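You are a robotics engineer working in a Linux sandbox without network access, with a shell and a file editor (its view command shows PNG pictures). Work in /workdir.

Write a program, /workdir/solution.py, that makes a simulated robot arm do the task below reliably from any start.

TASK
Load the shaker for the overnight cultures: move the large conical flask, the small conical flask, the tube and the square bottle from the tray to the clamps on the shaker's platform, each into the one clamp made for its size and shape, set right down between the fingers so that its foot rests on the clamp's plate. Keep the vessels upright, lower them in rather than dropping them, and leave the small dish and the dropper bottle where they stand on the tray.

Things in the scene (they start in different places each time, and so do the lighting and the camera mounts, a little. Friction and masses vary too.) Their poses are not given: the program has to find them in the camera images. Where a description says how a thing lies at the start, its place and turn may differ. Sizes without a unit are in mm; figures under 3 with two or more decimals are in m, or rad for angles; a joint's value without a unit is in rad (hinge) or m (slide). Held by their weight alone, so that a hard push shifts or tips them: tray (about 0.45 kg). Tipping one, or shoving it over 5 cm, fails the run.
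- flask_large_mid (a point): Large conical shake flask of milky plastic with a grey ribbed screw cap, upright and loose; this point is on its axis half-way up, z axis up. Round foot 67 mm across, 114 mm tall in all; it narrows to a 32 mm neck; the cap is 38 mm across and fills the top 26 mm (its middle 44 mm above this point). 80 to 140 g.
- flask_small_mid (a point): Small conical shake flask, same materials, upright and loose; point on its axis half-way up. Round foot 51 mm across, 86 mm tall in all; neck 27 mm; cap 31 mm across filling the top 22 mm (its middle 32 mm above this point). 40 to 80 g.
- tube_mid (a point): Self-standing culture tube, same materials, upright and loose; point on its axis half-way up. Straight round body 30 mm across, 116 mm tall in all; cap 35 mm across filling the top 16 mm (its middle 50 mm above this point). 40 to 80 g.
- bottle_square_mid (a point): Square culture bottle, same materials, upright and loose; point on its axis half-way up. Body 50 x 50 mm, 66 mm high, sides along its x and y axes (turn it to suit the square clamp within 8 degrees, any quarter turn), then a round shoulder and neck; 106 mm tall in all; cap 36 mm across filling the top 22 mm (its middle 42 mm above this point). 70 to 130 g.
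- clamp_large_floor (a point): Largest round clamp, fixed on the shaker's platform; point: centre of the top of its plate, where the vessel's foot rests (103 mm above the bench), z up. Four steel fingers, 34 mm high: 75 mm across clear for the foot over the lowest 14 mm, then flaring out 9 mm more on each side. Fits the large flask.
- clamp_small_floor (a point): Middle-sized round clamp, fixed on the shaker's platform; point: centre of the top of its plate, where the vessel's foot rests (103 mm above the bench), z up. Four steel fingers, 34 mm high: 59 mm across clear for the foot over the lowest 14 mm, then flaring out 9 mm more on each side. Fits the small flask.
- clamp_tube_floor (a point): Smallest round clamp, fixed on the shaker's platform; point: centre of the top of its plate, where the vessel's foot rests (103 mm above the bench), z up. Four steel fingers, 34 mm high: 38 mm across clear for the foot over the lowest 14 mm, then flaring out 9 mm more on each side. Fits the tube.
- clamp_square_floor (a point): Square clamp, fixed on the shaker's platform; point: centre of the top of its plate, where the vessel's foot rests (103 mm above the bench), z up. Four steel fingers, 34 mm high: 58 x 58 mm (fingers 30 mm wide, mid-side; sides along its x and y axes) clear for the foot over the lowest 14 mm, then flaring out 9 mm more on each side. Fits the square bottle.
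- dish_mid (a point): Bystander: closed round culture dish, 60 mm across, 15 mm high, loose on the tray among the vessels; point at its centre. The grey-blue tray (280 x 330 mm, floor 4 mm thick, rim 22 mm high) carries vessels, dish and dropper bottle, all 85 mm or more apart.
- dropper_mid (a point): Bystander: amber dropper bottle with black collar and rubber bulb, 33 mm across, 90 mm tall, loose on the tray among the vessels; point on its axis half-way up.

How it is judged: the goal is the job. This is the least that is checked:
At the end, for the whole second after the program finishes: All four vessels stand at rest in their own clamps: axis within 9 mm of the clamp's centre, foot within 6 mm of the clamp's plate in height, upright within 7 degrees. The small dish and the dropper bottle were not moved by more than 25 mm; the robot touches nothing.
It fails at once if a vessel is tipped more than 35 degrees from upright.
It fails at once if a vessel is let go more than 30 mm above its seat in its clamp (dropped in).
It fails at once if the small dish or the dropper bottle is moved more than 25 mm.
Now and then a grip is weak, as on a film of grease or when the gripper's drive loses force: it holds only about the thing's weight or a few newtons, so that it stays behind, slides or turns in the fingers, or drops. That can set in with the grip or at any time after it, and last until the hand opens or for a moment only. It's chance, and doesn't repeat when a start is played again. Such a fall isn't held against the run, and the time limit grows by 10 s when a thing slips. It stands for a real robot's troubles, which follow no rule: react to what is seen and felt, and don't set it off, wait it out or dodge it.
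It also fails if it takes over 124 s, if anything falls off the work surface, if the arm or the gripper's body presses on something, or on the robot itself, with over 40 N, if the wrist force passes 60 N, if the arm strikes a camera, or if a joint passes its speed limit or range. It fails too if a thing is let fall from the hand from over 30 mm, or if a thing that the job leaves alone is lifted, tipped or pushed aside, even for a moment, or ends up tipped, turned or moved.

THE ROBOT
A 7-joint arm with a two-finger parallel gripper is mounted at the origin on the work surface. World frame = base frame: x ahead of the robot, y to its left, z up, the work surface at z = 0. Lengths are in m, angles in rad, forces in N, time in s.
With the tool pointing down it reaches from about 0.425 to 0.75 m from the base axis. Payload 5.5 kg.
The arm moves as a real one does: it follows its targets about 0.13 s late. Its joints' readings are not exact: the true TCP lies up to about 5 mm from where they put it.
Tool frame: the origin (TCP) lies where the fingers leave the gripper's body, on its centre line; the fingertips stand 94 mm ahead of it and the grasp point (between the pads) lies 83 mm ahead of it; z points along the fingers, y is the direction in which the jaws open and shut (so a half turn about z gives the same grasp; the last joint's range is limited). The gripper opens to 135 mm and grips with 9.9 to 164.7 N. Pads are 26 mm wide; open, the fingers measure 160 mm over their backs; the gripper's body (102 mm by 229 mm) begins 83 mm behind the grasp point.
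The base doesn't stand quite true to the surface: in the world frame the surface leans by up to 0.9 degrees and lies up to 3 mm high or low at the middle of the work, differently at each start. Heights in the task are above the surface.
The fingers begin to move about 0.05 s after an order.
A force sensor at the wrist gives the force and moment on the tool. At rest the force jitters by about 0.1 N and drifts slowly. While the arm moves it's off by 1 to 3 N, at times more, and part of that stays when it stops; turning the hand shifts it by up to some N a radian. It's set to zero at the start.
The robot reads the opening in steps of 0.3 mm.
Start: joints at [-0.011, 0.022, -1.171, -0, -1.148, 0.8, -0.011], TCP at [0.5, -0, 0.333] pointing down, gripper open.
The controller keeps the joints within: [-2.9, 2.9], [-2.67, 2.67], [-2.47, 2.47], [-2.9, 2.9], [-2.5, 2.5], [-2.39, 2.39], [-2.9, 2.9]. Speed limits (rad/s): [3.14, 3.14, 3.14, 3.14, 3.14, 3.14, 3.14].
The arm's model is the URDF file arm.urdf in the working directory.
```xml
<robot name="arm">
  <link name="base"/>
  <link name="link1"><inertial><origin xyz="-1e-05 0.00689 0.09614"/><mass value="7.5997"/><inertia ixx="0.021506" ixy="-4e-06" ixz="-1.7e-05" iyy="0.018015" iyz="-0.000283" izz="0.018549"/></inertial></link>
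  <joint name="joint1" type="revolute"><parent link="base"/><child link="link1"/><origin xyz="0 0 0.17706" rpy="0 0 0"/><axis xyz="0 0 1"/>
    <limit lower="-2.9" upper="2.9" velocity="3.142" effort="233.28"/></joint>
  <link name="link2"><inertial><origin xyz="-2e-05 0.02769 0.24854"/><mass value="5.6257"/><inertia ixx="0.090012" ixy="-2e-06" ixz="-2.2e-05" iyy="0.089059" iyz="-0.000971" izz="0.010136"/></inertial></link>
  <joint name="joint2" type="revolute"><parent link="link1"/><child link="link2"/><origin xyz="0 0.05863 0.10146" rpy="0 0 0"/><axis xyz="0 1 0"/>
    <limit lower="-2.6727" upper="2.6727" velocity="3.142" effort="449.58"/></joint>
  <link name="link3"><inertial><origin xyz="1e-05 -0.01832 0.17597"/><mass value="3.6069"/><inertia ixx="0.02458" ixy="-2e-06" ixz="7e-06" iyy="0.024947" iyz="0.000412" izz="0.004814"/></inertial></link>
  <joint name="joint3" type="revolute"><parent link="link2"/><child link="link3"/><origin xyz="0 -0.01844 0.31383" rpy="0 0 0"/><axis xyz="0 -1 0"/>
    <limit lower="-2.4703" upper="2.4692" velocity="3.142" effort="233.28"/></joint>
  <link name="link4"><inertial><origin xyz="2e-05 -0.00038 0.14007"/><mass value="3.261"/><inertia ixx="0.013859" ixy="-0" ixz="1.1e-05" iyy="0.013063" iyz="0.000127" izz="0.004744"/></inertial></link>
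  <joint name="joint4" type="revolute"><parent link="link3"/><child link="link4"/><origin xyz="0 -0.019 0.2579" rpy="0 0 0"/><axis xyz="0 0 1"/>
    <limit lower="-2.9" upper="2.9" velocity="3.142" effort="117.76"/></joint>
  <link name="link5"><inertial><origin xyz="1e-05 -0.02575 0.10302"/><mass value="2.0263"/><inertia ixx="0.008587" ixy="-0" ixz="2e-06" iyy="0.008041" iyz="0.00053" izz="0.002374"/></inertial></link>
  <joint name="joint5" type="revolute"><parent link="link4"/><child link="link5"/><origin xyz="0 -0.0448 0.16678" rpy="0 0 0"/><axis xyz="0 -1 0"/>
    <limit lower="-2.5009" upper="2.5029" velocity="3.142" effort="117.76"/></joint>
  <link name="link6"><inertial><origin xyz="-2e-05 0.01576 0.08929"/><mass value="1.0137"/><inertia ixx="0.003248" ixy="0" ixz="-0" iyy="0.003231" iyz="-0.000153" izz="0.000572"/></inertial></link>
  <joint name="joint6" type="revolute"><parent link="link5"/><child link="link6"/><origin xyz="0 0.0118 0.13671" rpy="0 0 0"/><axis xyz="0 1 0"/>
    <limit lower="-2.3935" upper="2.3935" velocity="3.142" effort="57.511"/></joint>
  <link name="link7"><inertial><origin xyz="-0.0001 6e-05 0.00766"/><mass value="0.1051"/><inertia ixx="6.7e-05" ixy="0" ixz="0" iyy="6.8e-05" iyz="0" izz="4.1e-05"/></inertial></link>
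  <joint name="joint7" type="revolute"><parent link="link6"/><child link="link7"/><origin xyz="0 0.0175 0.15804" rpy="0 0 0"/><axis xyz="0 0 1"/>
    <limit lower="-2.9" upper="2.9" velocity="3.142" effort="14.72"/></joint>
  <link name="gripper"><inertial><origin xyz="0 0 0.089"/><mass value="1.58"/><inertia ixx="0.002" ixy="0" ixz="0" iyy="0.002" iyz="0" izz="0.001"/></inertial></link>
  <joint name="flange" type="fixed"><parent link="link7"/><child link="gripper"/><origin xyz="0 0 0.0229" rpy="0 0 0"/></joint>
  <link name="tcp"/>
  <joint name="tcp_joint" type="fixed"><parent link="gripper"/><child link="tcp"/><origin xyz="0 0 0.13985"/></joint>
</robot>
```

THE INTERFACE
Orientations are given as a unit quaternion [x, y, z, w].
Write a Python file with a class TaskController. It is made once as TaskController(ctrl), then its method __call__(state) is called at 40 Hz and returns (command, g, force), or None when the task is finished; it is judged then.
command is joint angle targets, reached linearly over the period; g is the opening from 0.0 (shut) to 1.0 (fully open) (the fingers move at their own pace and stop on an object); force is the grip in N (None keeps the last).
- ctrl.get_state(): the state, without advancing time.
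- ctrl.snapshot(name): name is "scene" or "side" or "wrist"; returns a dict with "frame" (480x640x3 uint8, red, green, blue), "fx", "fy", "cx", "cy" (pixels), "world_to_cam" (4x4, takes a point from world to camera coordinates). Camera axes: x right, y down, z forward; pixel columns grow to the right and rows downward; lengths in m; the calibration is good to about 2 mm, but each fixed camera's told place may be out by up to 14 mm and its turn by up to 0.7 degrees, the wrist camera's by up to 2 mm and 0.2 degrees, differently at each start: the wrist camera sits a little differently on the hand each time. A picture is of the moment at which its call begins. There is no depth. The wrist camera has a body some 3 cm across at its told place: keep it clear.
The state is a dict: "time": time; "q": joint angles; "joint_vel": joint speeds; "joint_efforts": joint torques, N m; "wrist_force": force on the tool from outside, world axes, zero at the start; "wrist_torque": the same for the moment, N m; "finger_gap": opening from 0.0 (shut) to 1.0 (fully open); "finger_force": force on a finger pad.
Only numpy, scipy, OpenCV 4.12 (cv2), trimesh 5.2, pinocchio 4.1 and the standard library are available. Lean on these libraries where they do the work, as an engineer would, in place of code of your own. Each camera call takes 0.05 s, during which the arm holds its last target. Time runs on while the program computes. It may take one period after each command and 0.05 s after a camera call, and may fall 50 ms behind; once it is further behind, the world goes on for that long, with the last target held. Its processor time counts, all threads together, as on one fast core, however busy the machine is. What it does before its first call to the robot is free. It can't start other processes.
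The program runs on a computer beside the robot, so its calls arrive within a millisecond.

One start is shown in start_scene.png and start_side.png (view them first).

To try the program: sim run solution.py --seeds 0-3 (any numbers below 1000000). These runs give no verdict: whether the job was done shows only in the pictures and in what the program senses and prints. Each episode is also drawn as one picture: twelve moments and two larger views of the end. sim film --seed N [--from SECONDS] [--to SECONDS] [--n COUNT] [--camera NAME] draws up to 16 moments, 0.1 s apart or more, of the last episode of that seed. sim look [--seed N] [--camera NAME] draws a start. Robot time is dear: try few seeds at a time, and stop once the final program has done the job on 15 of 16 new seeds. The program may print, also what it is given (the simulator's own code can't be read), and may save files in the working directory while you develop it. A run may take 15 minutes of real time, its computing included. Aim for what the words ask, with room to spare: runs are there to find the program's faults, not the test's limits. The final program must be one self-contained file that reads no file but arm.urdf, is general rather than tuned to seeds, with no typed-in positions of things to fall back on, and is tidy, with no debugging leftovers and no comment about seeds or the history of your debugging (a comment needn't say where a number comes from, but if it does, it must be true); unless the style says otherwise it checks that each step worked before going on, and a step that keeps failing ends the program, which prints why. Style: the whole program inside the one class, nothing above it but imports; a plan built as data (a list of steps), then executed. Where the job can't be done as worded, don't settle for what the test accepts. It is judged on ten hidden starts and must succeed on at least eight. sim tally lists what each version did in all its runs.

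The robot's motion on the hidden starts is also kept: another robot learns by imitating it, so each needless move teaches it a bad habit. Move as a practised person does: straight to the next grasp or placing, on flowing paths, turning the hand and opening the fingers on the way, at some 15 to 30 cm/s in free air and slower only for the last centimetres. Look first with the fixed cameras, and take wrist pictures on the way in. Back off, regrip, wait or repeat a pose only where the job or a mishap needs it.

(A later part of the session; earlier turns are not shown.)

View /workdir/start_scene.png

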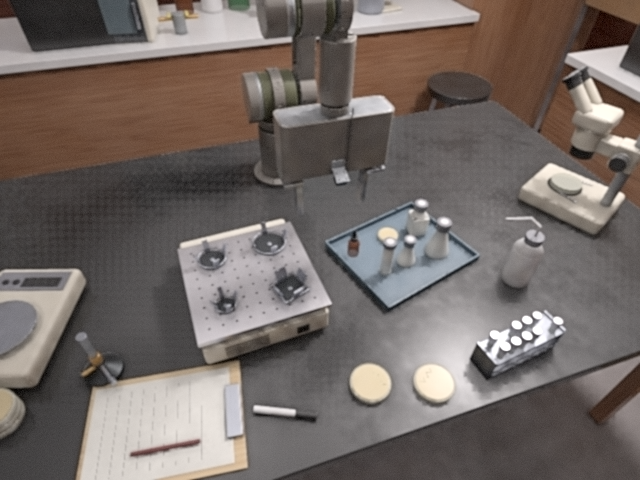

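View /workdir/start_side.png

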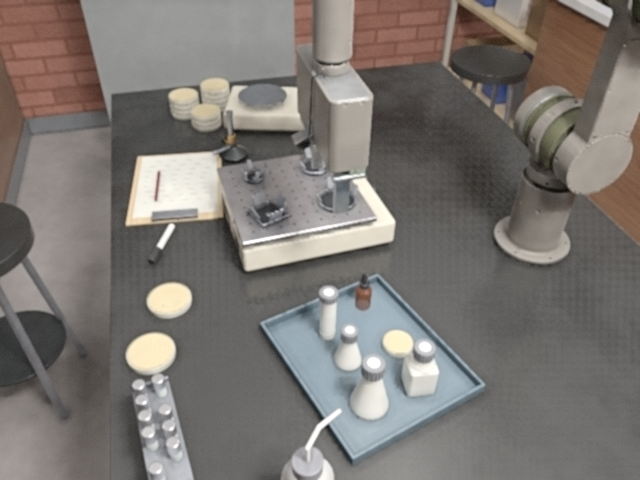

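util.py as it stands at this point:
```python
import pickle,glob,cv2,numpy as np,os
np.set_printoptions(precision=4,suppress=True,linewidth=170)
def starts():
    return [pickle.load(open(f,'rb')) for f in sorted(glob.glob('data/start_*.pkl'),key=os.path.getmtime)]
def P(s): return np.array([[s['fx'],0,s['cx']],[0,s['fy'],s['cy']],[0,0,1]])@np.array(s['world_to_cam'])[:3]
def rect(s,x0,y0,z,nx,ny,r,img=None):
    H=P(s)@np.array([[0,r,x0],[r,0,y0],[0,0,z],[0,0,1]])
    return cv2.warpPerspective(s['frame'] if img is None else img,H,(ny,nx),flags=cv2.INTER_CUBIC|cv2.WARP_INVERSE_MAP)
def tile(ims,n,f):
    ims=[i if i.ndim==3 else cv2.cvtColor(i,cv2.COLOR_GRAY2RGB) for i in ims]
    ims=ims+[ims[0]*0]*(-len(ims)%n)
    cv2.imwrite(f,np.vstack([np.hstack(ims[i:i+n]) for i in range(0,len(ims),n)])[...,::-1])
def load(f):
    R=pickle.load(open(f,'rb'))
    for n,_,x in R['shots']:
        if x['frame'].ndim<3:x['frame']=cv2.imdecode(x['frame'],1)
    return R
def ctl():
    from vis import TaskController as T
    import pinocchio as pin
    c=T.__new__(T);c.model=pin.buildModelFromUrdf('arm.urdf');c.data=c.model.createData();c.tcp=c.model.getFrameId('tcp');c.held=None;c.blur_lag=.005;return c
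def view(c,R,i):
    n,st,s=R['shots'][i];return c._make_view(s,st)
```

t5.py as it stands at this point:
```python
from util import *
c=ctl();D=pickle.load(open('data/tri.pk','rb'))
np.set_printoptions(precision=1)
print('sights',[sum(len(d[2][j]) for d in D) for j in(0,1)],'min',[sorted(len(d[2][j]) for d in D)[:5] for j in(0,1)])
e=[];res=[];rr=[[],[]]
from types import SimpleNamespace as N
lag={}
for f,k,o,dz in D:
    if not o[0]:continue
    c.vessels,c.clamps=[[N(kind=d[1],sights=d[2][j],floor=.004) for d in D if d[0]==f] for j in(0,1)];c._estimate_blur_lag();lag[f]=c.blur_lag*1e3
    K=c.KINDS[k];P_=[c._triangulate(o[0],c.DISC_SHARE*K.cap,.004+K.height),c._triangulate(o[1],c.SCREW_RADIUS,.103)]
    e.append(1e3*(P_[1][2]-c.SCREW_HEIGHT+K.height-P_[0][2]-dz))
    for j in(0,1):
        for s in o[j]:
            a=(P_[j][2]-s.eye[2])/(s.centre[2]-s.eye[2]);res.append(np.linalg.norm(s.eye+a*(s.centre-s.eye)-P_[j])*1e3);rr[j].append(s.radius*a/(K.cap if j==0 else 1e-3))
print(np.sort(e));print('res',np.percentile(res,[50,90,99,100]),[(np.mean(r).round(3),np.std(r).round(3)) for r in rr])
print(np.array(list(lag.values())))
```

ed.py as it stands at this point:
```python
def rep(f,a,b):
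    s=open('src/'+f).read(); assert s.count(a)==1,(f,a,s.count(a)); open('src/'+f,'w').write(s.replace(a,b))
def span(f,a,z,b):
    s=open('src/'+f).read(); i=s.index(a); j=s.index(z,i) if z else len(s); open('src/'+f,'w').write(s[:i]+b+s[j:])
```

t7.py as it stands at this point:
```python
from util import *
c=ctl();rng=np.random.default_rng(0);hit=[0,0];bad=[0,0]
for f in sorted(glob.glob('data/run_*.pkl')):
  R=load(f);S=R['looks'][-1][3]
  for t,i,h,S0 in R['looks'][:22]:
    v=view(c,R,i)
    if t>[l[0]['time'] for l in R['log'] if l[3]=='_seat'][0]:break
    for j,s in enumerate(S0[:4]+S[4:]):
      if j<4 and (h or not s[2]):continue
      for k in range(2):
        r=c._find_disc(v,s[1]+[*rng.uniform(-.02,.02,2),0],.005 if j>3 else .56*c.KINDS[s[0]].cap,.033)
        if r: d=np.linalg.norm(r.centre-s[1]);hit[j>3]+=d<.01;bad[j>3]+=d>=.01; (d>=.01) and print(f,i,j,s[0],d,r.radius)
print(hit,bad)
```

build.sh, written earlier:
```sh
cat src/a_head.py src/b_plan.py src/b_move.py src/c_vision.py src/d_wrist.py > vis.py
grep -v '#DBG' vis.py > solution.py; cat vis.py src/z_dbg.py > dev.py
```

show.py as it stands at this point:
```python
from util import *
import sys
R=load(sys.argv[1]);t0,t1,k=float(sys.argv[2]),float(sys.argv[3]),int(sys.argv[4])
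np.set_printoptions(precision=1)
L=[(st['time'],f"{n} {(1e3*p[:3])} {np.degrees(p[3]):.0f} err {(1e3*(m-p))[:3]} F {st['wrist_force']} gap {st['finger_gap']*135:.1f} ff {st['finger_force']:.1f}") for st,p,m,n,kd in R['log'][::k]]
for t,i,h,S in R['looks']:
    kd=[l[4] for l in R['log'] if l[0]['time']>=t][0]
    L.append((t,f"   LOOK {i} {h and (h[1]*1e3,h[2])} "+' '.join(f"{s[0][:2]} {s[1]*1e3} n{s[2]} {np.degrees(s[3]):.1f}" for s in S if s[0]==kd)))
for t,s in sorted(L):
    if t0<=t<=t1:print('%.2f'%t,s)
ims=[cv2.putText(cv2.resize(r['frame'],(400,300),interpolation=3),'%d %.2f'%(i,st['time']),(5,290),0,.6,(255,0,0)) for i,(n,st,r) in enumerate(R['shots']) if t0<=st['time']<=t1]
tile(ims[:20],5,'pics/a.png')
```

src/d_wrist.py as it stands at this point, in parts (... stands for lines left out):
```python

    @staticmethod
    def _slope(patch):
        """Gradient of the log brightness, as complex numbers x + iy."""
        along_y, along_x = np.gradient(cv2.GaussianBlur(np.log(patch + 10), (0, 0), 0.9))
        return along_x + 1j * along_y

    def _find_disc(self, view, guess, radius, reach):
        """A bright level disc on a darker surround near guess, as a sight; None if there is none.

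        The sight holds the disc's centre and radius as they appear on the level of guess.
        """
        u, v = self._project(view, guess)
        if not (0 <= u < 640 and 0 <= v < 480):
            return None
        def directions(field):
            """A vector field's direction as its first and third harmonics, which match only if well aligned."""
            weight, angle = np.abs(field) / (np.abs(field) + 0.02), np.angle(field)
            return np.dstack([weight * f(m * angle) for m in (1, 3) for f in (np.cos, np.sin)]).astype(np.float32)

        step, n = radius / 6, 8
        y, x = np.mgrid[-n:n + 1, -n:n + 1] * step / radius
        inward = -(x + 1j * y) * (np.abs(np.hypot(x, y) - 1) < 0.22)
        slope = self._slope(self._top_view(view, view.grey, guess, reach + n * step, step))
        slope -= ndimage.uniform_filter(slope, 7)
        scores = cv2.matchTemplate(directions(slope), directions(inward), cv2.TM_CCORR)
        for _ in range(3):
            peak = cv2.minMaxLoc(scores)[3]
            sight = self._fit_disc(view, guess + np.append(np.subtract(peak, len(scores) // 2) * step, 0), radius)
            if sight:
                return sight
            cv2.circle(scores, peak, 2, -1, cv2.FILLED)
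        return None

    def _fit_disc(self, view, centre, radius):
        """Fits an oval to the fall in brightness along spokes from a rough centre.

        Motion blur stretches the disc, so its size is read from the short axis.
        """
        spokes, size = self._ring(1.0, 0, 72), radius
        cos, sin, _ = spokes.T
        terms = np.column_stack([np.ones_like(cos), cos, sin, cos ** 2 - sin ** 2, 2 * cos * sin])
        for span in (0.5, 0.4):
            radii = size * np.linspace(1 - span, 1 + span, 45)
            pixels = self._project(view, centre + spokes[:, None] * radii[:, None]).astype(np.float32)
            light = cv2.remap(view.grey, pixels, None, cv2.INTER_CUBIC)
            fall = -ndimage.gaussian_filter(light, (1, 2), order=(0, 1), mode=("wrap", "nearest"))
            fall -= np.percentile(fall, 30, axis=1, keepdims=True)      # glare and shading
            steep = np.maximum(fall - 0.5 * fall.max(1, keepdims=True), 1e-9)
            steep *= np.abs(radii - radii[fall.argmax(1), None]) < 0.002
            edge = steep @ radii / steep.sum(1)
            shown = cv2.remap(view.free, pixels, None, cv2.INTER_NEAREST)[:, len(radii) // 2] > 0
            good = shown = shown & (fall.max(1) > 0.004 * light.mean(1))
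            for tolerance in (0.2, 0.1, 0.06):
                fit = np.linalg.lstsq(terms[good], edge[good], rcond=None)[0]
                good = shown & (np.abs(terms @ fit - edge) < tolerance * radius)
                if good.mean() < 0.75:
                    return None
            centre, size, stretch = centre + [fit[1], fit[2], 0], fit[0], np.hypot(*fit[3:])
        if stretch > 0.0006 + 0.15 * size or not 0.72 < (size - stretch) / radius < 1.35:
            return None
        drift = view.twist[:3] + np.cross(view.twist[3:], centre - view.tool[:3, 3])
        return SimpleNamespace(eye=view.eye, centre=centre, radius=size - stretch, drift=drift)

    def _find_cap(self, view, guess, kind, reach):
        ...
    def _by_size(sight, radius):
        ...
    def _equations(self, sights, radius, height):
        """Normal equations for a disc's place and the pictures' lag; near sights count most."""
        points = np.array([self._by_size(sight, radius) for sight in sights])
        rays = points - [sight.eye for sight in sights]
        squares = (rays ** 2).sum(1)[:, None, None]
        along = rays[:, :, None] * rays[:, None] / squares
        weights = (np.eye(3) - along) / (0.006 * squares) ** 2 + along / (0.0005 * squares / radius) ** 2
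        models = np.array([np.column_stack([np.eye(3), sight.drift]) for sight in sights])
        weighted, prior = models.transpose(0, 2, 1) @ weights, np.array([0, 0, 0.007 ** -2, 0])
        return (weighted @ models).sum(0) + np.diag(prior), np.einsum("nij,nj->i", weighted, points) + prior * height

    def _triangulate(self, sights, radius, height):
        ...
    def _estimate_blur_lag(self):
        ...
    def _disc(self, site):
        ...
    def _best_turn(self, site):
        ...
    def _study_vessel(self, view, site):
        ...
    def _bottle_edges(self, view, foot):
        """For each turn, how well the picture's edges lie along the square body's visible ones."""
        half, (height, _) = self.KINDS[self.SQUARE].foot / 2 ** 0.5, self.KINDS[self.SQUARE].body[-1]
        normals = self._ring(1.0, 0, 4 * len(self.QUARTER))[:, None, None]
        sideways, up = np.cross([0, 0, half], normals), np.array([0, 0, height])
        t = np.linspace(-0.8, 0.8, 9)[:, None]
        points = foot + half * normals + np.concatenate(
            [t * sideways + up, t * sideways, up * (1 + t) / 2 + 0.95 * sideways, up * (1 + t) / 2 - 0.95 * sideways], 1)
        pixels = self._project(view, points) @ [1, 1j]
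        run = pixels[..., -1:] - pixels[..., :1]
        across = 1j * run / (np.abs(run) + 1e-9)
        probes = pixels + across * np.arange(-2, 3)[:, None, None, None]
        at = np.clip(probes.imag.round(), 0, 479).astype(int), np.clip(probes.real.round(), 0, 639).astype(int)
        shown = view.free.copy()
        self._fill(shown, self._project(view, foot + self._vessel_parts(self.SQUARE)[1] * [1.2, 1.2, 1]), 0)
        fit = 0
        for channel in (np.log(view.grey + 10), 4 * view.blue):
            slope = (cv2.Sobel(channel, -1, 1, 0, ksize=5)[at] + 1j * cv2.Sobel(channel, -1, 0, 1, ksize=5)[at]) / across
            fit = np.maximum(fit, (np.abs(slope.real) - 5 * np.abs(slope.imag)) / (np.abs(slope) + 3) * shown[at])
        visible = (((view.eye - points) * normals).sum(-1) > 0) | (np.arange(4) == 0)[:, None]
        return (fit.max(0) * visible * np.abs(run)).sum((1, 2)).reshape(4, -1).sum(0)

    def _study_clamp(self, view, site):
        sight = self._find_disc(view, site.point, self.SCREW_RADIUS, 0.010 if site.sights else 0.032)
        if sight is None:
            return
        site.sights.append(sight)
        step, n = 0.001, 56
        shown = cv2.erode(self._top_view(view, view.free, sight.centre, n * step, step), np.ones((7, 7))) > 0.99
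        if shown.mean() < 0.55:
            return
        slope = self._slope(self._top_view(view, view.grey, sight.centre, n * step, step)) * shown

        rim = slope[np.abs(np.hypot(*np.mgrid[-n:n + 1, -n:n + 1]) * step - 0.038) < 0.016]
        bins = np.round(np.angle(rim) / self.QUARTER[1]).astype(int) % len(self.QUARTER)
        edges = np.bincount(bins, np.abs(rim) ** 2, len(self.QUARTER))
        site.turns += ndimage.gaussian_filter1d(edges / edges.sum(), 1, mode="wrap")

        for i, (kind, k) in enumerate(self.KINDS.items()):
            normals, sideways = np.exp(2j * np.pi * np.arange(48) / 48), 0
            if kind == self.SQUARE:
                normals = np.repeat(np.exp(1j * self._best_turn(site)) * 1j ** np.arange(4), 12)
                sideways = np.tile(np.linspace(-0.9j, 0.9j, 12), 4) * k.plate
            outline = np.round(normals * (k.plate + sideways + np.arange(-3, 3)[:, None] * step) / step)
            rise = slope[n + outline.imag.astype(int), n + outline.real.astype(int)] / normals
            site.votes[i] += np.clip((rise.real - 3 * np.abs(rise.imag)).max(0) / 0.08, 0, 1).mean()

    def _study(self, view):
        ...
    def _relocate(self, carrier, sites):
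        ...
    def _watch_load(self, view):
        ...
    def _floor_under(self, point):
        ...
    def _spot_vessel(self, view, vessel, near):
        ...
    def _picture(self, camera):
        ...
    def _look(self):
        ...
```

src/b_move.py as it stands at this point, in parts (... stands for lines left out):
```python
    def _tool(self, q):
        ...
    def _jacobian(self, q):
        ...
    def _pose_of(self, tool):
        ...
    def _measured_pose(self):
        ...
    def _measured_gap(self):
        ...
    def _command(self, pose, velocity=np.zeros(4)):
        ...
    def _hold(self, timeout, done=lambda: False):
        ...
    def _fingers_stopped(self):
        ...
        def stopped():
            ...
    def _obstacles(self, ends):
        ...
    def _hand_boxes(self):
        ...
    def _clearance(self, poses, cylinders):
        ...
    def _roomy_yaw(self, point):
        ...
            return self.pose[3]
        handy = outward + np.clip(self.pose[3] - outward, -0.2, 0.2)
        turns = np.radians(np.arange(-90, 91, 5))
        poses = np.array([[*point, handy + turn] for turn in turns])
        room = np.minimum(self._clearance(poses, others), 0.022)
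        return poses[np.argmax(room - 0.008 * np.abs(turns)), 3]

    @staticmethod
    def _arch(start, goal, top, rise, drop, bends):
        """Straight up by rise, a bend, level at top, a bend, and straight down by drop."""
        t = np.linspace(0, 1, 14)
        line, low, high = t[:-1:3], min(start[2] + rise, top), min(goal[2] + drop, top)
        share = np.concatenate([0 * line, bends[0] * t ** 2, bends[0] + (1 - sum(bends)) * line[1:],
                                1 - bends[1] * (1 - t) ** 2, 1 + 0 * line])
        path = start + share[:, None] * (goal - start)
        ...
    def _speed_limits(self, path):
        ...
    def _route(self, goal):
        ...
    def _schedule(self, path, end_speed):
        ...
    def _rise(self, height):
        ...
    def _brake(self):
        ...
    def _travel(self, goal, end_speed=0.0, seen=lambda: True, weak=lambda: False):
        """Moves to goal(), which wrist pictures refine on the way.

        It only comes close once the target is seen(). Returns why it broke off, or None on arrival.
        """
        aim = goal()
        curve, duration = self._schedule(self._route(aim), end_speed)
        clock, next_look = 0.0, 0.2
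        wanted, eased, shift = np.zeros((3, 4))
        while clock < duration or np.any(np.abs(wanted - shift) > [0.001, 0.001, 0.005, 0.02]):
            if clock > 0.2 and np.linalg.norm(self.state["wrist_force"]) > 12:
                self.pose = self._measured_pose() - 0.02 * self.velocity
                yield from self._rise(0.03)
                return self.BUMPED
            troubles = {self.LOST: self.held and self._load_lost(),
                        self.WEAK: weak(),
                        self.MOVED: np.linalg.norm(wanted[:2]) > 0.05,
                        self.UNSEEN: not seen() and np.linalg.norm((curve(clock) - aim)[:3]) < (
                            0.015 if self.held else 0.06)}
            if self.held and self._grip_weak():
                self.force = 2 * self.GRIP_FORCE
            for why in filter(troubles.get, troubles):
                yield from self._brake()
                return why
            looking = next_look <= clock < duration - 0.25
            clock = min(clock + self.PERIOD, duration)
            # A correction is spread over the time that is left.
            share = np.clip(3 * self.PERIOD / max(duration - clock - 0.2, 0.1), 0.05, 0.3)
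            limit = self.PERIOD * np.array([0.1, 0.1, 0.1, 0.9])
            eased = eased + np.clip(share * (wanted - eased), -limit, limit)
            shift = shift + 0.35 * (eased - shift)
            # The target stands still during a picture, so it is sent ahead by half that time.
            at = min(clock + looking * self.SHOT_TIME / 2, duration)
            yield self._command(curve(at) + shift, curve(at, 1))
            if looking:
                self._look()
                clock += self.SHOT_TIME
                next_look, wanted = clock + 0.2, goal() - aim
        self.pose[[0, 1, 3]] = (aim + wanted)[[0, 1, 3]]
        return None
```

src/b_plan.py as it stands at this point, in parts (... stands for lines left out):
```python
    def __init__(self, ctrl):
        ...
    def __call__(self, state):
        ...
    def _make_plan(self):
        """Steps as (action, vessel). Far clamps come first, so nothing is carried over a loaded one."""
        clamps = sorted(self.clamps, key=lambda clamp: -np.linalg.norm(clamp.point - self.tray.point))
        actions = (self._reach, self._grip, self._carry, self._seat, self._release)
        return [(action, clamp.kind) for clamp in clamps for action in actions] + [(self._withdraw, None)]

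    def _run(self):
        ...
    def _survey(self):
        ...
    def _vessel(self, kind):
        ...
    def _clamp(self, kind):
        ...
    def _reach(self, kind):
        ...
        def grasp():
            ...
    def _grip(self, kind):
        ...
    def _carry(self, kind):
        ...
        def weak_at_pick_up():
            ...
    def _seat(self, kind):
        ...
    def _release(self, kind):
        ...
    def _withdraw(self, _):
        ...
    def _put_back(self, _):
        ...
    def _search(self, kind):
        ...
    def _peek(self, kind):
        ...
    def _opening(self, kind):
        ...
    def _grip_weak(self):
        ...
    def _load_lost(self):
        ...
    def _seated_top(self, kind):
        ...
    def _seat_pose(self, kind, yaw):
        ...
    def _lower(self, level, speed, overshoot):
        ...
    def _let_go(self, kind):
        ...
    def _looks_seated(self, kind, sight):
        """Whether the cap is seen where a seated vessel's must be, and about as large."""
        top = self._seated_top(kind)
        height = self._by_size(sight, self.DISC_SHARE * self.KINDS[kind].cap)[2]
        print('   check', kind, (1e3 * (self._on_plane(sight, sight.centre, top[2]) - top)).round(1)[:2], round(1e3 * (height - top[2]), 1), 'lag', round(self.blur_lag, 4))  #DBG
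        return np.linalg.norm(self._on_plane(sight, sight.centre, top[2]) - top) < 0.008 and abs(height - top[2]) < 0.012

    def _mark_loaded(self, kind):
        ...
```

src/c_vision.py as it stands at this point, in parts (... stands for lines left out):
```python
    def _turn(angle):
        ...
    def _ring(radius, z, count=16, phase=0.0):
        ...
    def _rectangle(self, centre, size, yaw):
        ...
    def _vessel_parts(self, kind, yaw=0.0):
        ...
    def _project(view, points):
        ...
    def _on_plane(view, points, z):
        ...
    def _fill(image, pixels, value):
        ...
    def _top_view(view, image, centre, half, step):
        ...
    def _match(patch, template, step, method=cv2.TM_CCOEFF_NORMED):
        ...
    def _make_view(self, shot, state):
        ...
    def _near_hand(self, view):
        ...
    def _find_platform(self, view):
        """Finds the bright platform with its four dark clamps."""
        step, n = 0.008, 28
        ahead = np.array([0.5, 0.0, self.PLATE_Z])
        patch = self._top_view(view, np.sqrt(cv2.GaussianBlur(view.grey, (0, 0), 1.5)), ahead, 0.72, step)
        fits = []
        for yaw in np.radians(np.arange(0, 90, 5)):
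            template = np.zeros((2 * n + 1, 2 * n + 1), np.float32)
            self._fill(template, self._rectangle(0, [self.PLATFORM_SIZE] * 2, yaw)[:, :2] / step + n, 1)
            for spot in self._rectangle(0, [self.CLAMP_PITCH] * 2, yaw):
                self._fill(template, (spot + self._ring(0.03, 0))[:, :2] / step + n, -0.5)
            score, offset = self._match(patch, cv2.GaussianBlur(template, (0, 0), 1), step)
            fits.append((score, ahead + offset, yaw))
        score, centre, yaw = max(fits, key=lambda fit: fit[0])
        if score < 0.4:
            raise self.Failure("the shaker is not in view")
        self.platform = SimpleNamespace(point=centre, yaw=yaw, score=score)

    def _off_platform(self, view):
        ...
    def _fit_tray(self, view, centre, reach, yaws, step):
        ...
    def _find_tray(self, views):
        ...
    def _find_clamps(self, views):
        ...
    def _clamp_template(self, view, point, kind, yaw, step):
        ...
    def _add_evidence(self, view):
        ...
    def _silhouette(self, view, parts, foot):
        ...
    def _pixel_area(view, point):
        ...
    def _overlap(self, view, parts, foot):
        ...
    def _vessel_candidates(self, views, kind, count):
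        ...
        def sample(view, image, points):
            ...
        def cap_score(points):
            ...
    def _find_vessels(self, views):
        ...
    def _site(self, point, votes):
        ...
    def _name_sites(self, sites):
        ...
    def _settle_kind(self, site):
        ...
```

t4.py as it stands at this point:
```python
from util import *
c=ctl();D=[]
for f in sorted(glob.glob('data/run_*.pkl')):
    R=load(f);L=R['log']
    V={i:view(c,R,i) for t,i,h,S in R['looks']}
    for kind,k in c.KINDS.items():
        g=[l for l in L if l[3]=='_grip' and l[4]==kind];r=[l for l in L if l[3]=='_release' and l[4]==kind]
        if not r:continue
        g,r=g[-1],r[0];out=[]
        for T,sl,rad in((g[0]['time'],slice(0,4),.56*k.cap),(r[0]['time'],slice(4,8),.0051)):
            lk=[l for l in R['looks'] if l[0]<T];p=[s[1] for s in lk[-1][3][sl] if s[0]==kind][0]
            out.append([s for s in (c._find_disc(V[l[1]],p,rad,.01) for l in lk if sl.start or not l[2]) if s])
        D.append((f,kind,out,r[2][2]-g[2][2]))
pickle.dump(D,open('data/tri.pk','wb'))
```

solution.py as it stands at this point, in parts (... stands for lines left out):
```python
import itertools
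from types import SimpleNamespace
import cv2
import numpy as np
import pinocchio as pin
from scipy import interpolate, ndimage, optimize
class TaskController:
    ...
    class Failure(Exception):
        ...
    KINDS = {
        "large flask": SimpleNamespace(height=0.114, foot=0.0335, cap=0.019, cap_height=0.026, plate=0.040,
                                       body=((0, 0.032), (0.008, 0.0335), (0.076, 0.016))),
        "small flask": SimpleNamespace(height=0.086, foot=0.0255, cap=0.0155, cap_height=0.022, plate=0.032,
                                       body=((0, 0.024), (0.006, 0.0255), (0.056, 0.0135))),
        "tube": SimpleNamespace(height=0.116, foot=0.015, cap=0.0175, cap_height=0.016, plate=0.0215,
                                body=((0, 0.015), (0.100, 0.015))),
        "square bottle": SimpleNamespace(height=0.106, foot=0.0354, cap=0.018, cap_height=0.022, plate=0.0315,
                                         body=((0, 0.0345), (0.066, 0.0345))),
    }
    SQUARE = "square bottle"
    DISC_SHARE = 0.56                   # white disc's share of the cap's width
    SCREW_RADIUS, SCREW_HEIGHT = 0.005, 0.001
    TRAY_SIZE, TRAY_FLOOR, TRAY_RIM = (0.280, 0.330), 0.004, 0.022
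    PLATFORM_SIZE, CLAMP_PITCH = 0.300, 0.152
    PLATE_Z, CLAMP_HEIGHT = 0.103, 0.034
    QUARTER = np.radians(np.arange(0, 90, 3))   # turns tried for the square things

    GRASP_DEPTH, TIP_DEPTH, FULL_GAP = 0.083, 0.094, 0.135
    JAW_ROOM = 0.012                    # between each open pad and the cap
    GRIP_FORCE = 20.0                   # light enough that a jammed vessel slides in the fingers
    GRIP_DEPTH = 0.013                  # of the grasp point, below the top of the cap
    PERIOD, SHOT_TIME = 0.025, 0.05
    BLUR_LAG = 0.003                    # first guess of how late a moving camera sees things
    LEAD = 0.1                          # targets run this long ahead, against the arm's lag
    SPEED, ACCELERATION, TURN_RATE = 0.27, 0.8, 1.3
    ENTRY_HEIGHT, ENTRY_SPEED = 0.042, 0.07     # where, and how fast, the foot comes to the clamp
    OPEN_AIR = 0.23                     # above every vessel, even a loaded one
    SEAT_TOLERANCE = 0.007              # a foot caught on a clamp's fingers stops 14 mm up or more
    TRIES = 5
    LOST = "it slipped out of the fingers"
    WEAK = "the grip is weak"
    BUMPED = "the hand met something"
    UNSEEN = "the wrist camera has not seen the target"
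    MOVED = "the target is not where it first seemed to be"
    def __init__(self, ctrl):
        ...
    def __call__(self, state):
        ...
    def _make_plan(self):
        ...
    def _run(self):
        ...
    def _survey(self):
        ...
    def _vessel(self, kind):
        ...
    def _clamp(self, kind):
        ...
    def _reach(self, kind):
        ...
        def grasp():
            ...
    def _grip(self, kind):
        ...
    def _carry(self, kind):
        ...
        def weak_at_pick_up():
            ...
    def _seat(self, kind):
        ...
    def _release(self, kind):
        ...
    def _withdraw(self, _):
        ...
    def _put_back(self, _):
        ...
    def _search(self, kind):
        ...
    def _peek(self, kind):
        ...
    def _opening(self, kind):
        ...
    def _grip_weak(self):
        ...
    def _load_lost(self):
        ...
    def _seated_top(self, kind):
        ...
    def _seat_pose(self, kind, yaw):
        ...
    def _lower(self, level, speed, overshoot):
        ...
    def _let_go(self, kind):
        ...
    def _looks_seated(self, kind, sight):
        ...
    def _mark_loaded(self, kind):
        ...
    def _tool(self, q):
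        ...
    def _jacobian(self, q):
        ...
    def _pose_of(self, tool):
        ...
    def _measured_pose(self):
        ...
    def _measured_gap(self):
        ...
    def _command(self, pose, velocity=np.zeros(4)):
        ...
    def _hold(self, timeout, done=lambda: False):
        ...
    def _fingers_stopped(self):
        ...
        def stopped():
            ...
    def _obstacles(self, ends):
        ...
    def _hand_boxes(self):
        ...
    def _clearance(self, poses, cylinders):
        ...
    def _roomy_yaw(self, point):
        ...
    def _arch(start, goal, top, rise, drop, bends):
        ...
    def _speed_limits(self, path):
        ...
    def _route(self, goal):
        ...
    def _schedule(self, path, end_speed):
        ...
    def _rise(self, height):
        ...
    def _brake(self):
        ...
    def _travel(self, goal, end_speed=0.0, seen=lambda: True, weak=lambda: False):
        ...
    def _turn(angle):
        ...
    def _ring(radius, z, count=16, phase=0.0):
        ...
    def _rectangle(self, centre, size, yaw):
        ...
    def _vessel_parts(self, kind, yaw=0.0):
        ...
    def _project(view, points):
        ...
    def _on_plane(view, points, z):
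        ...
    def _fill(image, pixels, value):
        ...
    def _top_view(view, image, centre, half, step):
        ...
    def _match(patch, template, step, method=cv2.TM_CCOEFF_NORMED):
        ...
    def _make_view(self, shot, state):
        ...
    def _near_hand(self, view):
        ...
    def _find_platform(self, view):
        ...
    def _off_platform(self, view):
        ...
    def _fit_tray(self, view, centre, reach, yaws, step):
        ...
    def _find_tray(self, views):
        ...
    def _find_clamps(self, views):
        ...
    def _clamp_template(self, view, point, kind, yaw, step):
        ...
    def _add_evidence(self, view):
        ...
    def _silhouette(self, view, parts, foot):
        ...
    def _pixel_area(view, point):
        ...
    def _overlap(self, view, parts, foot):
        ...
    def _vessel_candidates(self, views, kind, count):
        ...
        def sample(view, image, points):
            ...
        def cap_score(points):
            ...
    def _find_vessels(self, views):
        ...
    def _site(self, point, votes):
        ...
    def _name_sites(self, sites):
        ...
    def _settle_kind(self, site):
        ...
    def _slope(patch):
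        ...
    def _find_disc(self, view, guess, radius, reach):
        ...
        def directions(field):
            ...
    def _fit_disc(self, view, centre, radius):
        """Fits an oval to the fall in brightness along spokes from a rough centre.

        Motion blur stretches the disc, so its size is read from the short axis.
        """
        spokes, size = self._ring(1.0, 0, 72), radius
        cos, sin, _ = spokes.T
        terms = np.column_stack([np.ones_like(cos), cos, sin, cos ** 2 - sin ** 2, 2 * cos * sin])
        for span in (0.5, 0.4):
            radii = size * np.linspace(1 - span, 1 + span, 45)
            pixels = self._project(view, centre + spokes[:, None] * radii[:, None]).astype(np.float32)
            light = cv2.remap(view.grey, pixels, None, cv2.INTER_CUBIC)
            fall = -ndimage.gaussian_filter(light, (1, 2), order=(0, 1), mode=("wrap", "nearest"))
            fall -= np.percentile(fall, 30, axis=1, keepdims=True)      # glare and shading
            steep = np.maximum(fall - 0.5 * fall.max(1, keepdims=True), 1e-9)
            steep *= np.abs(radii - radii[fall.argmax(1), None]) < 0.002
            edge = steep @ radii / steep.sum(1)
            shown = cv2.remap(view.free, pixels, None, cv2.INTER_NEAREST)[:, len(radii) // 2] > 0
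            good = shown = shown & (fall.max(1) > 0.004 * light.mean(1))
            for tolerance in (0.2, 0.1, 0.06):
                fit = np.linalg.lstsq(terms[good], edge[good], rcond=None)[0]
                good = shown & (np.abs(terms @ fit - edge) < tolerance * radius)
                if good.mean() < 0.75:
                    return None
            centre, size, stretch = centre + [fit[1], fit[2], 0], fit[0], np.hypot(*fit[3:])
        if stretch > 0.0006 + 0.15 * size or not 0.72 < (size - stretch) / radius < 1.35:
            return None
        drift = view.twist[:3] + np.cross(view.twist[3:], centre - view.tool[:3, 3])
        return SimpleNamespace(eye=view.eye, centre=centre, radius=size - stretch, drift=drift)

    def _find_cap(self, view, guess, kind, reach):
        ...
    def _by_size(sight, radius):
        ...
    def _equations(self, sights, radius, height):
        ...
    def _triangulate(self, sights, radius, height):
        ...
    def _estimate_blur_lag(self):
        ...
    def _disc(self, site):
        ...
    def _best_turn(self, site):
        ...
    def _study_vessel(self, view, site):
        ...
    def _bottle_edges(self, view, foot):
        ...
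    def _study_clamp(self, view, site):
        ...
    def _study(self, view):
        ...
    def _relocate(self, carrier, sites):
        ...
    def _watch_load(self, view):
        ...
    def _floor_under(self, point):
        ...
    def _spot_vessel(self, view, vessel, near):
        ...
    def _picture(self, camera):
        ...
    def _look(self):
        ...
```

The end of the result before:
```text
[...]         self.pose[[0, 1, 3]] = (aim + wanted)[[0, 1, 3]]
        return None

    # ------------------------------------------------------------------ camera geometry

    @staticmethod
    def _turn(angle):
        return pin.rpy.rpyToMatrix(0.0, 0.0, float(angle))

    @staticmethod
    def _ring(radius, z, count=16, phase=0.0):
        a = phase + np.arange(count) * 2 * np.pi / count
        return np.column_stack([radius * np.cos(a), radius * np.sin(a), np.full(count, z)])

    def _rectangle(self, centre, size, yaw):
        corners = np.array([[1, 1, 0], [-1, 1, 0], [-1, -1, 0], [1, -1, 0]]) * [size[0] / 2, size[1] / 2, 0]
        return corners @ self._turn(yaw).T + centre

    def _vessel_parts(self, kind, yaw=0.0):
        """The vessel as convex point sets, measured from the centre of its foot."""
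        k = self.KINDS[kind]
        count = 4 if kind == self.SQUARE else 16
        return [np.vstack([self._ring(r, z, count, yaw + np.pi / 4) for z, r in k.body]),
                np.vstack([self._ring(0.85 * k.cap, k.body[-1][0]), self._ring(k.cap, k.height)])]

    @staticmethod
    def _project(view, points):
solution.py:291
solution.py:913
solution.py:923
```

```bash
cd /workdir; sed -i 's/^                if good.mean() < 0.75:/                print("   ",centre,shown.mean().round(2),good.mean().round(2),fit*1e3)\n&/' vis.py; python3 -c "
from util import *
c=ctl();R=load('data/run_1911616.pkl');ims=[];p=[s[1] for s in R['looks'][-1][3][4:] if s[0]=='large flask'][0];print(p,[s[1] for s in R['looks'][8][3][4:] if s[0]=='large flask'][0])
for i,(n,st,s) in enumerate(R['shots']):
    if 3.2<st['time']<4.5:
        v=view(c,R,i);ims+=[cv2.resize(s['frame'],(401,401)),c._top_view(v,(s['frame']*(.7+.3*v.free[...,None])).astype(np.uint8),p,.05,.00025)];print(i,c._find_disc(v,p,.005,.03) is not None)
tile(ims,4,'pics/a.png')"; sh build.sh
```

View /workdir/pics/a.png

```text
[0.4836 0.2831 0.1016] [0.4757 0.2809 0.103 ]
    [0.4795 0.2881 0.1016] 1.0 0.99 [ 5.3836 -0.1596 -0.0437 -0.01   -0.2834]
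    [0.4795 0.2881 0.1016] 1.0 0.69 [ 5.3682 -0.1885 -0.0332 -0.0335 -0.2636]
    [0.482  0.2831 0.1016] 1.0 0.72 [ 5.085  -0.132   0.1871  0.0239  0.0103]
    [0.4811 0.2848 0.1016] 0.99 0.93 [ 5.7346 -0.0699 -0.1307 -0.4292 -0.6392]
    [0.4811 0.2848 0.1016] 0.99 0.89 [ 5.9071 -0.2714  0.1366 -0.5104 -0.9335]
    [0.4811 0.2848 0.1016] 0.99 0.68 [ 5.9439 -0.2571  0.1542 -0.5372 -0.9642]
12 False
    [0.4803 0.2881 0.1016] 1.0 0.82 [ 5.2899 -0.1225 -0.1064 -0.2709 -0.1251]
    [0.4803 0.2881 0.1016] 1.0 0.67 [ 5.2087 -0.1776 -0.0105 -0.2853 -0.1418]
    [0.482  0.2839 0.1016] 0.99 0.9 [ 5.4166  0.2399  0.0787 -0.6944 -0.4002]
    [0.482  0.2839 0.1016] 0.99 0.79 [ 5.5317  0.0779  0.2422 -0.693  -0.6304]
    [0.482  0.2839 0.1016] 0.99 0.6 [ 5.5636  0.0243  0.3607 -0.6568 -0.7291]
    [0.4795 0.2898 0.1016] 1.0 1.0 [ 4.9772  0.4748 -1.2084 -0.1778 -0.1194]
    [0.4795 0.2898 0.1016] 1.0 0.99 [ 4.9772  0.4748 -1.2084 -0.1778 -0.1194]
    [0.4795 0.2898 0.1016] 1.0 0.74 [ 4.9856  0.4651 -1.1946 -0.1835 -0.1351]
13 False
    [0.4811 0.2881 0.1016] 1.0 0.82 [ 5.2915  0.0161 -0.0121 -0.1273 -0.3374]
    [0.4811 0.2881 0.1016] 1.0 0.81 [ 5.5067  0.1219 -0.4938 -0.5511 -0.5456]
    [0.4811 0.2881 0.1016] 1.0 0.69 [ 5.5562  0.1429 -0.475  -0.6095 -0.5831]
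    [0.4828 0.2839 0.1016] 1.0 0.89 [ 5.295   0.1101  0.2062 -0.4939 -0.2819]
    [0.4828 0.2839 0.1016] 1.0 0.78 [ 5.4849 -0.0968  0.5255 -0.6467 -0.6312]
    [0.4828 0.2839 0.1016] 1.0 0.64 [ 5.5519 -0.1193  0.5838 -0.6434 -0.6996]
    [0.482  0.2856 0.1016] 1.0 0.83 [ 5.3794  0.0418  0.6683 -0.0312 -0.5353]
    [0.482  0.2856 0.1016] 1.0 0.83 [ 5.6721  0.0807  0.4802 -0.5513 -0.8122]
    [0.482  0.2856 0.1016] 1.0 0.79 [ 5.6721  0.0807  0.4802 -0.5513 -0.8122]
    [0.482  0.2861 0.1016] 1.0 0.81 [ 5.5458 -0.1298  0.237  -0.198  -0.7285]
    [0.482  0.2861 0.1016] 1.0 0.79 [ 5.7437 -0.1904  0.2002 -0.5647 -0.9384]
    [0.482  0.2861 0.1016] 1.0 0.72 [ 5.7587 -0.1862  0.2288 -0.5912 -0.9291]
14 False
```

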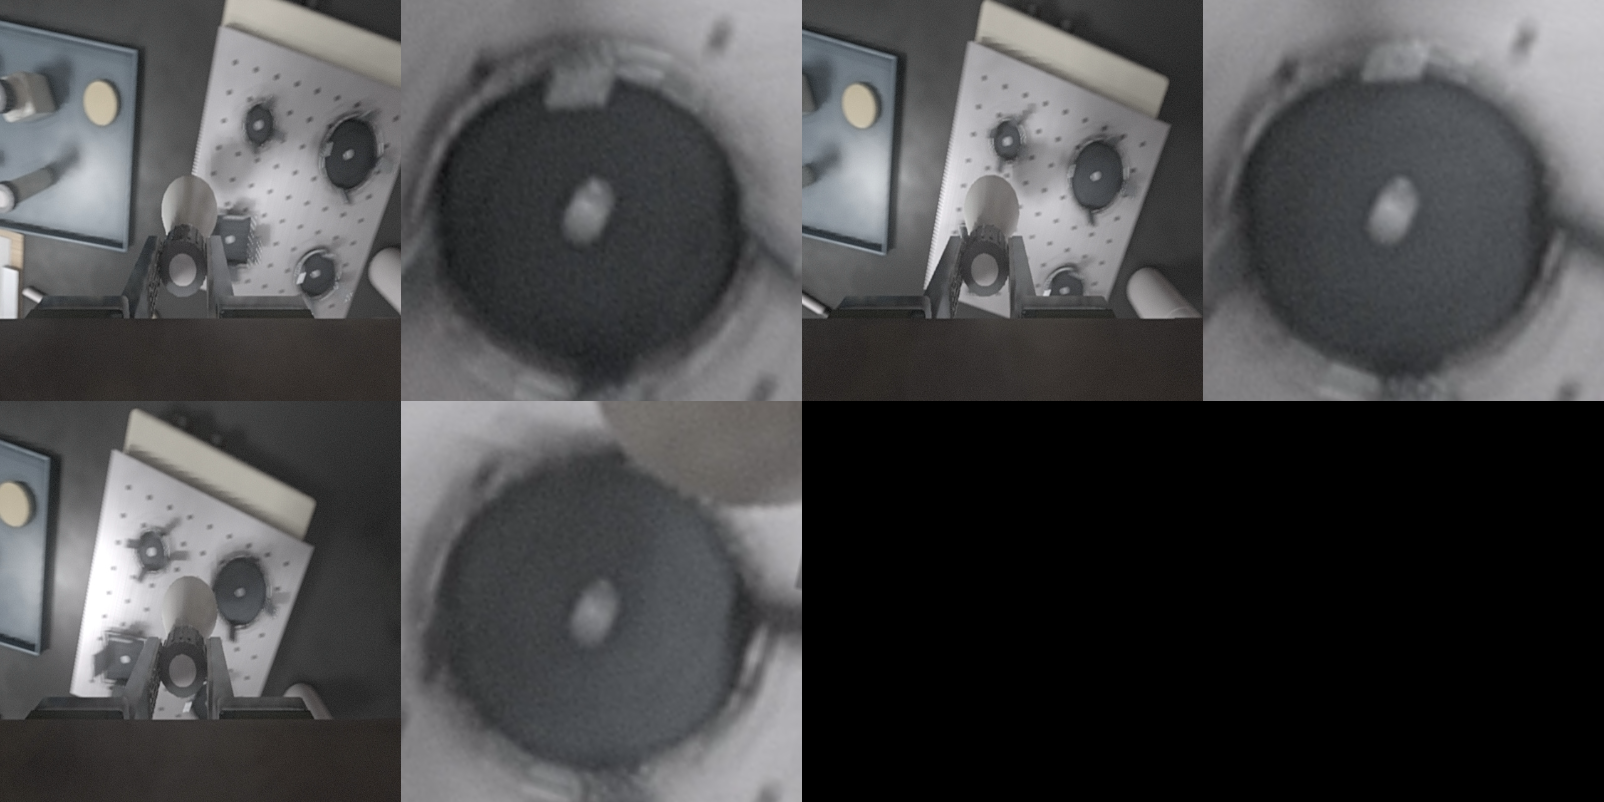

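```bash
cd /workdir; python3 t4.py; python3 t5.py; python3 - <<'E'
from ed import *
import re
span('d_wrist.py',"    def _find_disc","        def directions",'''    @staticmethod
    def _sight(view, centre, radius):
        """A level disc as it appears on the level of centre, with the camera's speed relative to it."""
        drift = view.twist[:3] + np.cross(view.twist[3:], centre - view.tool[:3, 3])
        return SimpleNamespace(eye=view.eye, centre=centre, radius=radius, drift=drift)

    def _in_frame(self, view, point):
        u, v = self._project(view, point)
        return 0 <= u < view.grey.shape[1] and 0 <= v < view.grey.shape[0]

    def _find_screw(self, view, guess, reach):
        """A sight of the lone bright spot on a clamp's dark plate near guess, or None."""
        if not self._in_frame(view, guess):
            return None
        step, n = 0.001, 13
        distance = step * np.hypot(*np.mgrid[-n:n + 1, -n:n + 1])
        patch = np.log(self._top_view(view, view.grey, guess, reach + n * step, step) + 10)

        def mean(image, region):
            return cv2.matchTemplate(image, (region / region.sum()).astype(np.float32), cv2.TM_CCORR)

        spot, around = distance < 0.004, (distance > 0.009) & (distance < 0.013)
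        plate = mean(patch, around)
        scores = (mean(patch, spot) - plate) / (np.sqrt(np.abs(mean(patch ** 2, around) - plate ** 2)) + 0.1)
        centre = guess + np.append(np.subtract(cv2.minMaxLoc(scores)[3], len(scores) // 2) * step, 0)

        step, n = step / 4, n * 4
        patch = cv2.GaussianBlur(self._top_view(view, view.grey, centre, n * step, step), (0, 0), 2)
        bright, dark = np.median(patch[n - 12:n + 13, n - 12:n + 13]), np.median(patch)
        outlines, _ = cv2.findContours(np.uint8(patch > (bright + dark) / 2), cv2.RETR_EXTERNAL, cv2.CHAIN_APPROX_NONE)
        outline = next((o for o in outlines if cv2.pointPolygonTest(o, (n, n), True) > 6), None)
        if outline is None or bright < 1.1 * dark or self._top_view(view, view.free, centre, 0.006, 0.002).min() < 1:
            return None
        middle, (short, long), _ = cv2.fitEllipse(outline)
        sight = self._sight(view, centre + np.append(np.subtract(middle, n) * step, 0), short * step / 2)
        smear = 0.0015 + 0.03 * np.linalg.norm(sight.drift)     # the most that motion blur stretches it
        solid = cv2.contourArea(outline) > 0.95 * cv2.contourArea(cv2.convexHull(outline))
        if solid and (long - short) * step < smear and 0.8 < sight.radius / self.SCREW_RADIUS < 1.25:
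            return sight
        return None

    def _find_cap(self, view, guess, kind, reach):
        """A sight of the white disc on a cap near guess, or None."""
''')
rep('d_wrist.py',"        step, n = radius / 6, 8\n","""        if not self._in_frame(view, guess):
            return None
        radius = self.DISC_SHARE * self.KINDS[kind].cap
        step, n = radius / 6, 8
""")
span('d_wrist.py',"        drift = view.twist[:3] + np.cross(view.twist[3:], centre - view.tool[:3, 3])\n        return SimpleNamespace(eye=view.eye, centre=centre, radius=size","    @staticmethod\n    def _by_size","        return self._sight(view, centre, size - stretch)\n\n")
rep('d_wrist.py',"self._find_disc(view, site.point, self.SCREW_RADIUS, 0.010","self._find_screw(view, site.point, 0.012")
rep('d_wrist.py',"""        weights = (np.eye(3) - along) / (0.006 * squares) ** 2 + along / (0.0005 * squares / radius) ** 2
""","""        side_error, range_error = 0.006 * squares, 0.05 * squares * (0.01 / radius) ** 2
        weights = (np.eye(3) - along) / side_error ** 2 + along / range_error ** 2
""")
rep('d_wrist.py',"(0.2, 0.1, 0.06)","(0.2, 0.12, 0.08)")
rep('d_wrist.py',"""        points = foot + half * normals + np.concatenate(
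            [t * sideways + up, t * sideways, up * (1 + t) / 2 + 0.95 * sideways, up * (1 + t) / 2 - 0.95 * sideways], 1)
""","""        uprights = [up * (1 + t) / 2 + side * sideways for side in (-0.95, 0.95)]
        points = foot + half * normals + np.concatenate([t * sideways + up, t * sideways, *uprights], axis=1)
""")
rep('d_wrist.py',"""            slope = (cv2.Sobel(channel, -1, 1, 0, ksize=5)[at] + 1j * cv2.Sobel(channel, -1, 0, 1, ksize=5)[at]) / across
""","""            along_x, along_y = (cv2.Sobel(channel, -1, *order, ksize=5)[at] for order in ((1, 0), (0, 1)))
            slope = (along_x + 1j * along_y) / across
""")
rep('b_plan.py',"        return np.linalg.norm(self._on_plane(sight, sight.centre, top[2]) - top) < 0.008 and","        aside = np.linalg.norm(self._on_plane(sight, sight.centre, top[2]) - top)\n        return aside < 0.008 and")
rep('c_vision.py',", score=score)",")")
rep('b_plan.py',"so nothing is carried over a loaded one","so that loaded ones are seldom in the way")
rep('b_move.py',"""            troubles = {""","""            close = np.linalg.norm((curve(clock) - aim)[:3]) < (0.015 if self.held else 0.06)
            troubles = {""")
span('b_move.py',"not seen() and np","            if self.held and self._grip_weak","close and not seen()}\n")
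s=open('src/a_head.py').read();open('src/a_head.py','w').write(re.sub(r" cap_height=[\d.]+,","",s))
s=open('t4.py').read().replace("c._find_disc(V[l[1]],p,rad,.01) for","(c._find_screw(V[l[1]],p,.012) if sl.start else c._find_cap(V[l[1]],p,kind,.01)) for");open('t4.py','w').write(s)
s=open('t7.py').read();s=re.sub(r"r=c._find_disc.*","g=s[1]+[*rng.uniform(-.02,.02,2),0];r=c._find_screw(v,g,.032) if j>3 else c._find_cap(v,g,s[0],.035)",s);open('t7.py','w').write(s)
E
sh build.sh; python3 t4.py; python3 t5.py; python3 t7.py; OMP_NUM_THREADS=1 python3 t_coarse.py > o.txt && { grep -c ' r ' o.txt; grep -c CHANGED o.txt; }
```

```text
sights [617, 1159] min [[0, 2, 3, 4, 4], [2, 2, 2, 3, 3]]
[-2.9 -2.7 -2.7 -2.2 -2.2 -2.2 -2.  -2.  -1.9 -1.7 -1.6 -1.5 -1.3 -1.3 -1.1 -1.  -0.9 -0.9 -0.9 -0.9 -0.8 -0.8 -0.8 -0.7 -0.7 -0.7 -0.7 -0.6 -0.6 -0.6 -0.5 -0.5 -0.5
 -0.4 -0.4 -0.3 -0.3 -0.3 -0.3 -0.2 -0.2 -0.2 -0.1 -0.  -0.   0.   0.2  0.2  0.2  0.2  0.2  0.3  0.3  0.7  0.7  0.7  0.9  0.9  0.9  1.   1.   1.1  1.1  1.1  1.2  1.4
  1.5  1.5  2.2  8.5  8.7]
res [0.8 2.  4.4 6.3] [(np.float64(0.56), np.float64(0.007)), (np.float64(4.992), np.float64(0.168))]
[ 0.2  0.   9.2  0.   0.   0.   0.1  3.5 12.   0.   0.   4.   0.   3.7  0.   0.   0.8  0. ]
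sights [623, 1126] min [[0, 2, 3, 4, 4], [2, 2, 2, 3, 3]]
[-3.7 -3.4 -2.9 -2.6 -2.4 -2.4 -2.2 -2.1 -1.9 -1.9 -1.8 -1.8 -1.7 -1.7 -1.4 -1.4 -1.3 -1.3 -1.3 -1.1 -0.9 -0.9 -0.9 -0.9 -0.9 -0.8 -0.8 -0.7 -0.7 -0.7 -0.7 -0.7 -0.7
 -0.6 -0.6 -0.6 -0.5 -0.5 -0.5 -0.5 -0.4 -0.3 -0.3 -0.3 -0.3 -0.3 -0.1 -0.  -0.   0.   0.1  0.1  0.1  0.2  0.2  0.2  0.2  0.3  0.4  0.4  0.4  0.5  0.5  0.5  1.1  1.1
  1.2  1.3  2.1  8.9  9.3]
res [0.8 2.2 4.3 7.9] [(np.float64(0.56), np.float64(0.008)), (np.float64(4.773), np.float64(0.168))]
[ 0.2  0.   9.2  0.   0.1  0.   0.2  3.5 12.7  0.   0.   4.   0.   3.7  0.   0.   0.8  0. ]
[np.int64(532), np.int64(639)] [np.int64(0), np.int64(0)]
Traceback (most recent call last):
  File "/workdir/t_coarse.py", line 13, in <module>
    print(i,'%.2f %.2f %.2f'%(t1-t,t2-t1,t3-t2),'tray %.2f'%c.ts,'plat %.2f clamp %.2f marg %.2f'%(c.platform.score,tot[-1],tot[-1]-tot[-2]),'ves %.1f marg %.2f'%c.dbg[:2])
                                                                                                   ^^^^^^^^^^^^^^^^
AttributeError: 'types.SimpleNamespace' object has no attribute 'score'
```

```bash
cd /workdir; sed -i 's/SCREW_HEIGHT = 0.005, 0.001/SCREW_HEIGHT = 0.0048, 0.001/' src/a_head.py; sed -i 's/c.platform.score/0/' t_coarse.py; sh build.sh; python3 t4.py; python3 t5.py; python3 -c "
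from util import *
D=pickle.load(open('data/tri.pk','rb'))
print([(d[1][:2],len(d[2][1])) for d in D])
c=ctl();R=load('data/run_1911616.pkl')
for i in(12,13,14):print(c._find_screw(view(c,R,i),np.array([.4757,.2809,.103]),.032))"; OMP_NUM_THREADS=1 python3 t_coarse.py > o.txt && { grep -c ' r ' o.txt; grep -c CHANGED o.txt; }; awk 'length>120{print FILENAME":"NR}' solution.py; grep -n -i 'dbg\|seed\|print(' solution.py; sim run solution.py --seeds 100-103 | sed 's/(forces smoothed.*limit)//'
```

```text
sights [623, 1127] min [[0, 2, 3, 4, 4], [2, 2, 2, 3, 3]]
[-3.2 -3.1 -2.8 -2.5 -2.3 -2.  -2.  -1.8 -1.7 -1.7 -1.6 -1.5 -1.3 -1.3 -1.2 -1.  -0.9 -0.8 -0.8 -0.8 -0.8 -0.8 -0.7 -0.7 -0.7 -0.6 -0.6 -0.6 -0.6 -0.6 -0.6 -0.6 -0.5
 -0.5 -0.5 -0.4 -0.4 -0.4 -0.4 -0.3 -0.2 -0.2 -0.2 -0.1 -0.1 -0.   0.1  0.1  0.2  0.2  0.4  0.4  0.4  0.4  0.5  0.6  0.6  0.6  0.7  0.8  0.9  0.9  0.9  1.3  1.4  1.4
  1.5  1.7  2.2  9.3 10.1]
res [0.8 2.1 4.3 8. ] [(np.float64(0.56), np.float64(0.008)), (np.float64(4.77), np.float64(0.17))]
[ 0.1  0.   9.2  0.   0.   0.   0.2  3.5 12.6  0.   0.   3.9  0.   3.7  0.   0.   0.7  0. ]
[('la', 3), ('sm', 36), ('tu', 8), ('sq', 19), ('la', 25), ('sm', 3), ('tu', 14), ('sq', 2), ('la', 11), ('sm', 6), ('tu', 20), ('sq', 40), ('la', 4), ('sm', 3), ('tu', 32), ('sq', 30), ('la', 18), ('sm', 3), ('tu', 11), ('sq', 37), ('la', 3), ('sm', 24), ('tu', 6), ('sq', 25), ('la', 34), ('sm', 12), ('tu', 16), ('sq', 4), ('la', 44), ('sm', 4), ('tu', 17), ('sq', 26), ('la', 5), ('sm', 7), ('tu', 32), ('sq', 35), ('la', 8), ('sm', 3), ('tu', 13), ('sq', 35), ('la', 3), ('sm', 4), ('tu', 34), ('sq', 20), ('la', 2), ('sm', 25), ('tu', 21), ('sq', 4), ('la', 12), ('sm', 3), ('tu', 10), ('sq', 37), ('la', 11), ('sm', 6), ('tu', 27), ('sq', 25), ('la', 4), ('sm', 3), ('tu', 23), ('sq', 17), ('la', 24), ('sm', 2), ('tu', 17), ('sq', 3), ('la', 3), ('sm', 18), ('tu', 10), ('sq', 27), ('la', 8), ('sm', 4), ('tu', 28), ('sq', 14)]
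namespace(eye=array([0.4536, 0.0612, 0.4604]), centre=array([0.4804, 0.2846, 0.103 ]), radius=0.004614666938781738, drift=array([-0.1218,  0.248 , -0.0033]))
namespace(eye=array([0.429 , 0.1337, 0.4584]), centre=array([0.4812, 0.2849, 0.103 ]), radius=0.004470625877380371, drift=array([-0.1075,  0.2508, -0.0102]))
namespace(eye=array([0.4026, 0.2056, 0.4557]), centre=array([0.4816, 0.2858, 0.103 ]), radius=0.004473370552062988, drift=array([-0.1112,  0.2489, -0.0007]))
91
0
101:                    print(f"{self.state['time']:.1f} s, {kind}: {why}; trying again")
103:            print("All four vessels stand in their clamps.")
105:            print(f"Stopped: {failure}")
seed 100: ran (31.67 s, 0.23 s of it while the program computed)
  peaks : {'wrist_N': 11.13, 'joint_speed': 0.22}
  printed:
    All four vessels stand in their clamps.
seed 101: ran (30.34 s, 0.29 s of it while the program computed)
  peaks : {'wrist_N': 6.66, 'joint_speed': 0.25}
  printed:
    All four vessels stand in their clamps.
seed 102: ran (29.26 s, 0.23 s of it while the program computed)
  peaks : {'wrist_N': 6.37, 'joint_speed': 0.23}
  printed:
    All four vessels stand in their clamps.
seed 103: ran (30.62 s, 0.19 s of it while the program computed)
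  peaks : {'wrist_N': 7.19, 'joint_speed': 0.21}
  printed:
    All four vessels stand in their clamps.
seed 100 drawn, picture: /workdir/pics/film_60_100.png
seed 101 drawn, picture: /workdir/pics/film_60_101.png
seed 102 drawn, picture: /workdir/pics/film_60_102.png
seed 103 drawn, picture: /workdir/pics/film_60_103.png
4 run
```

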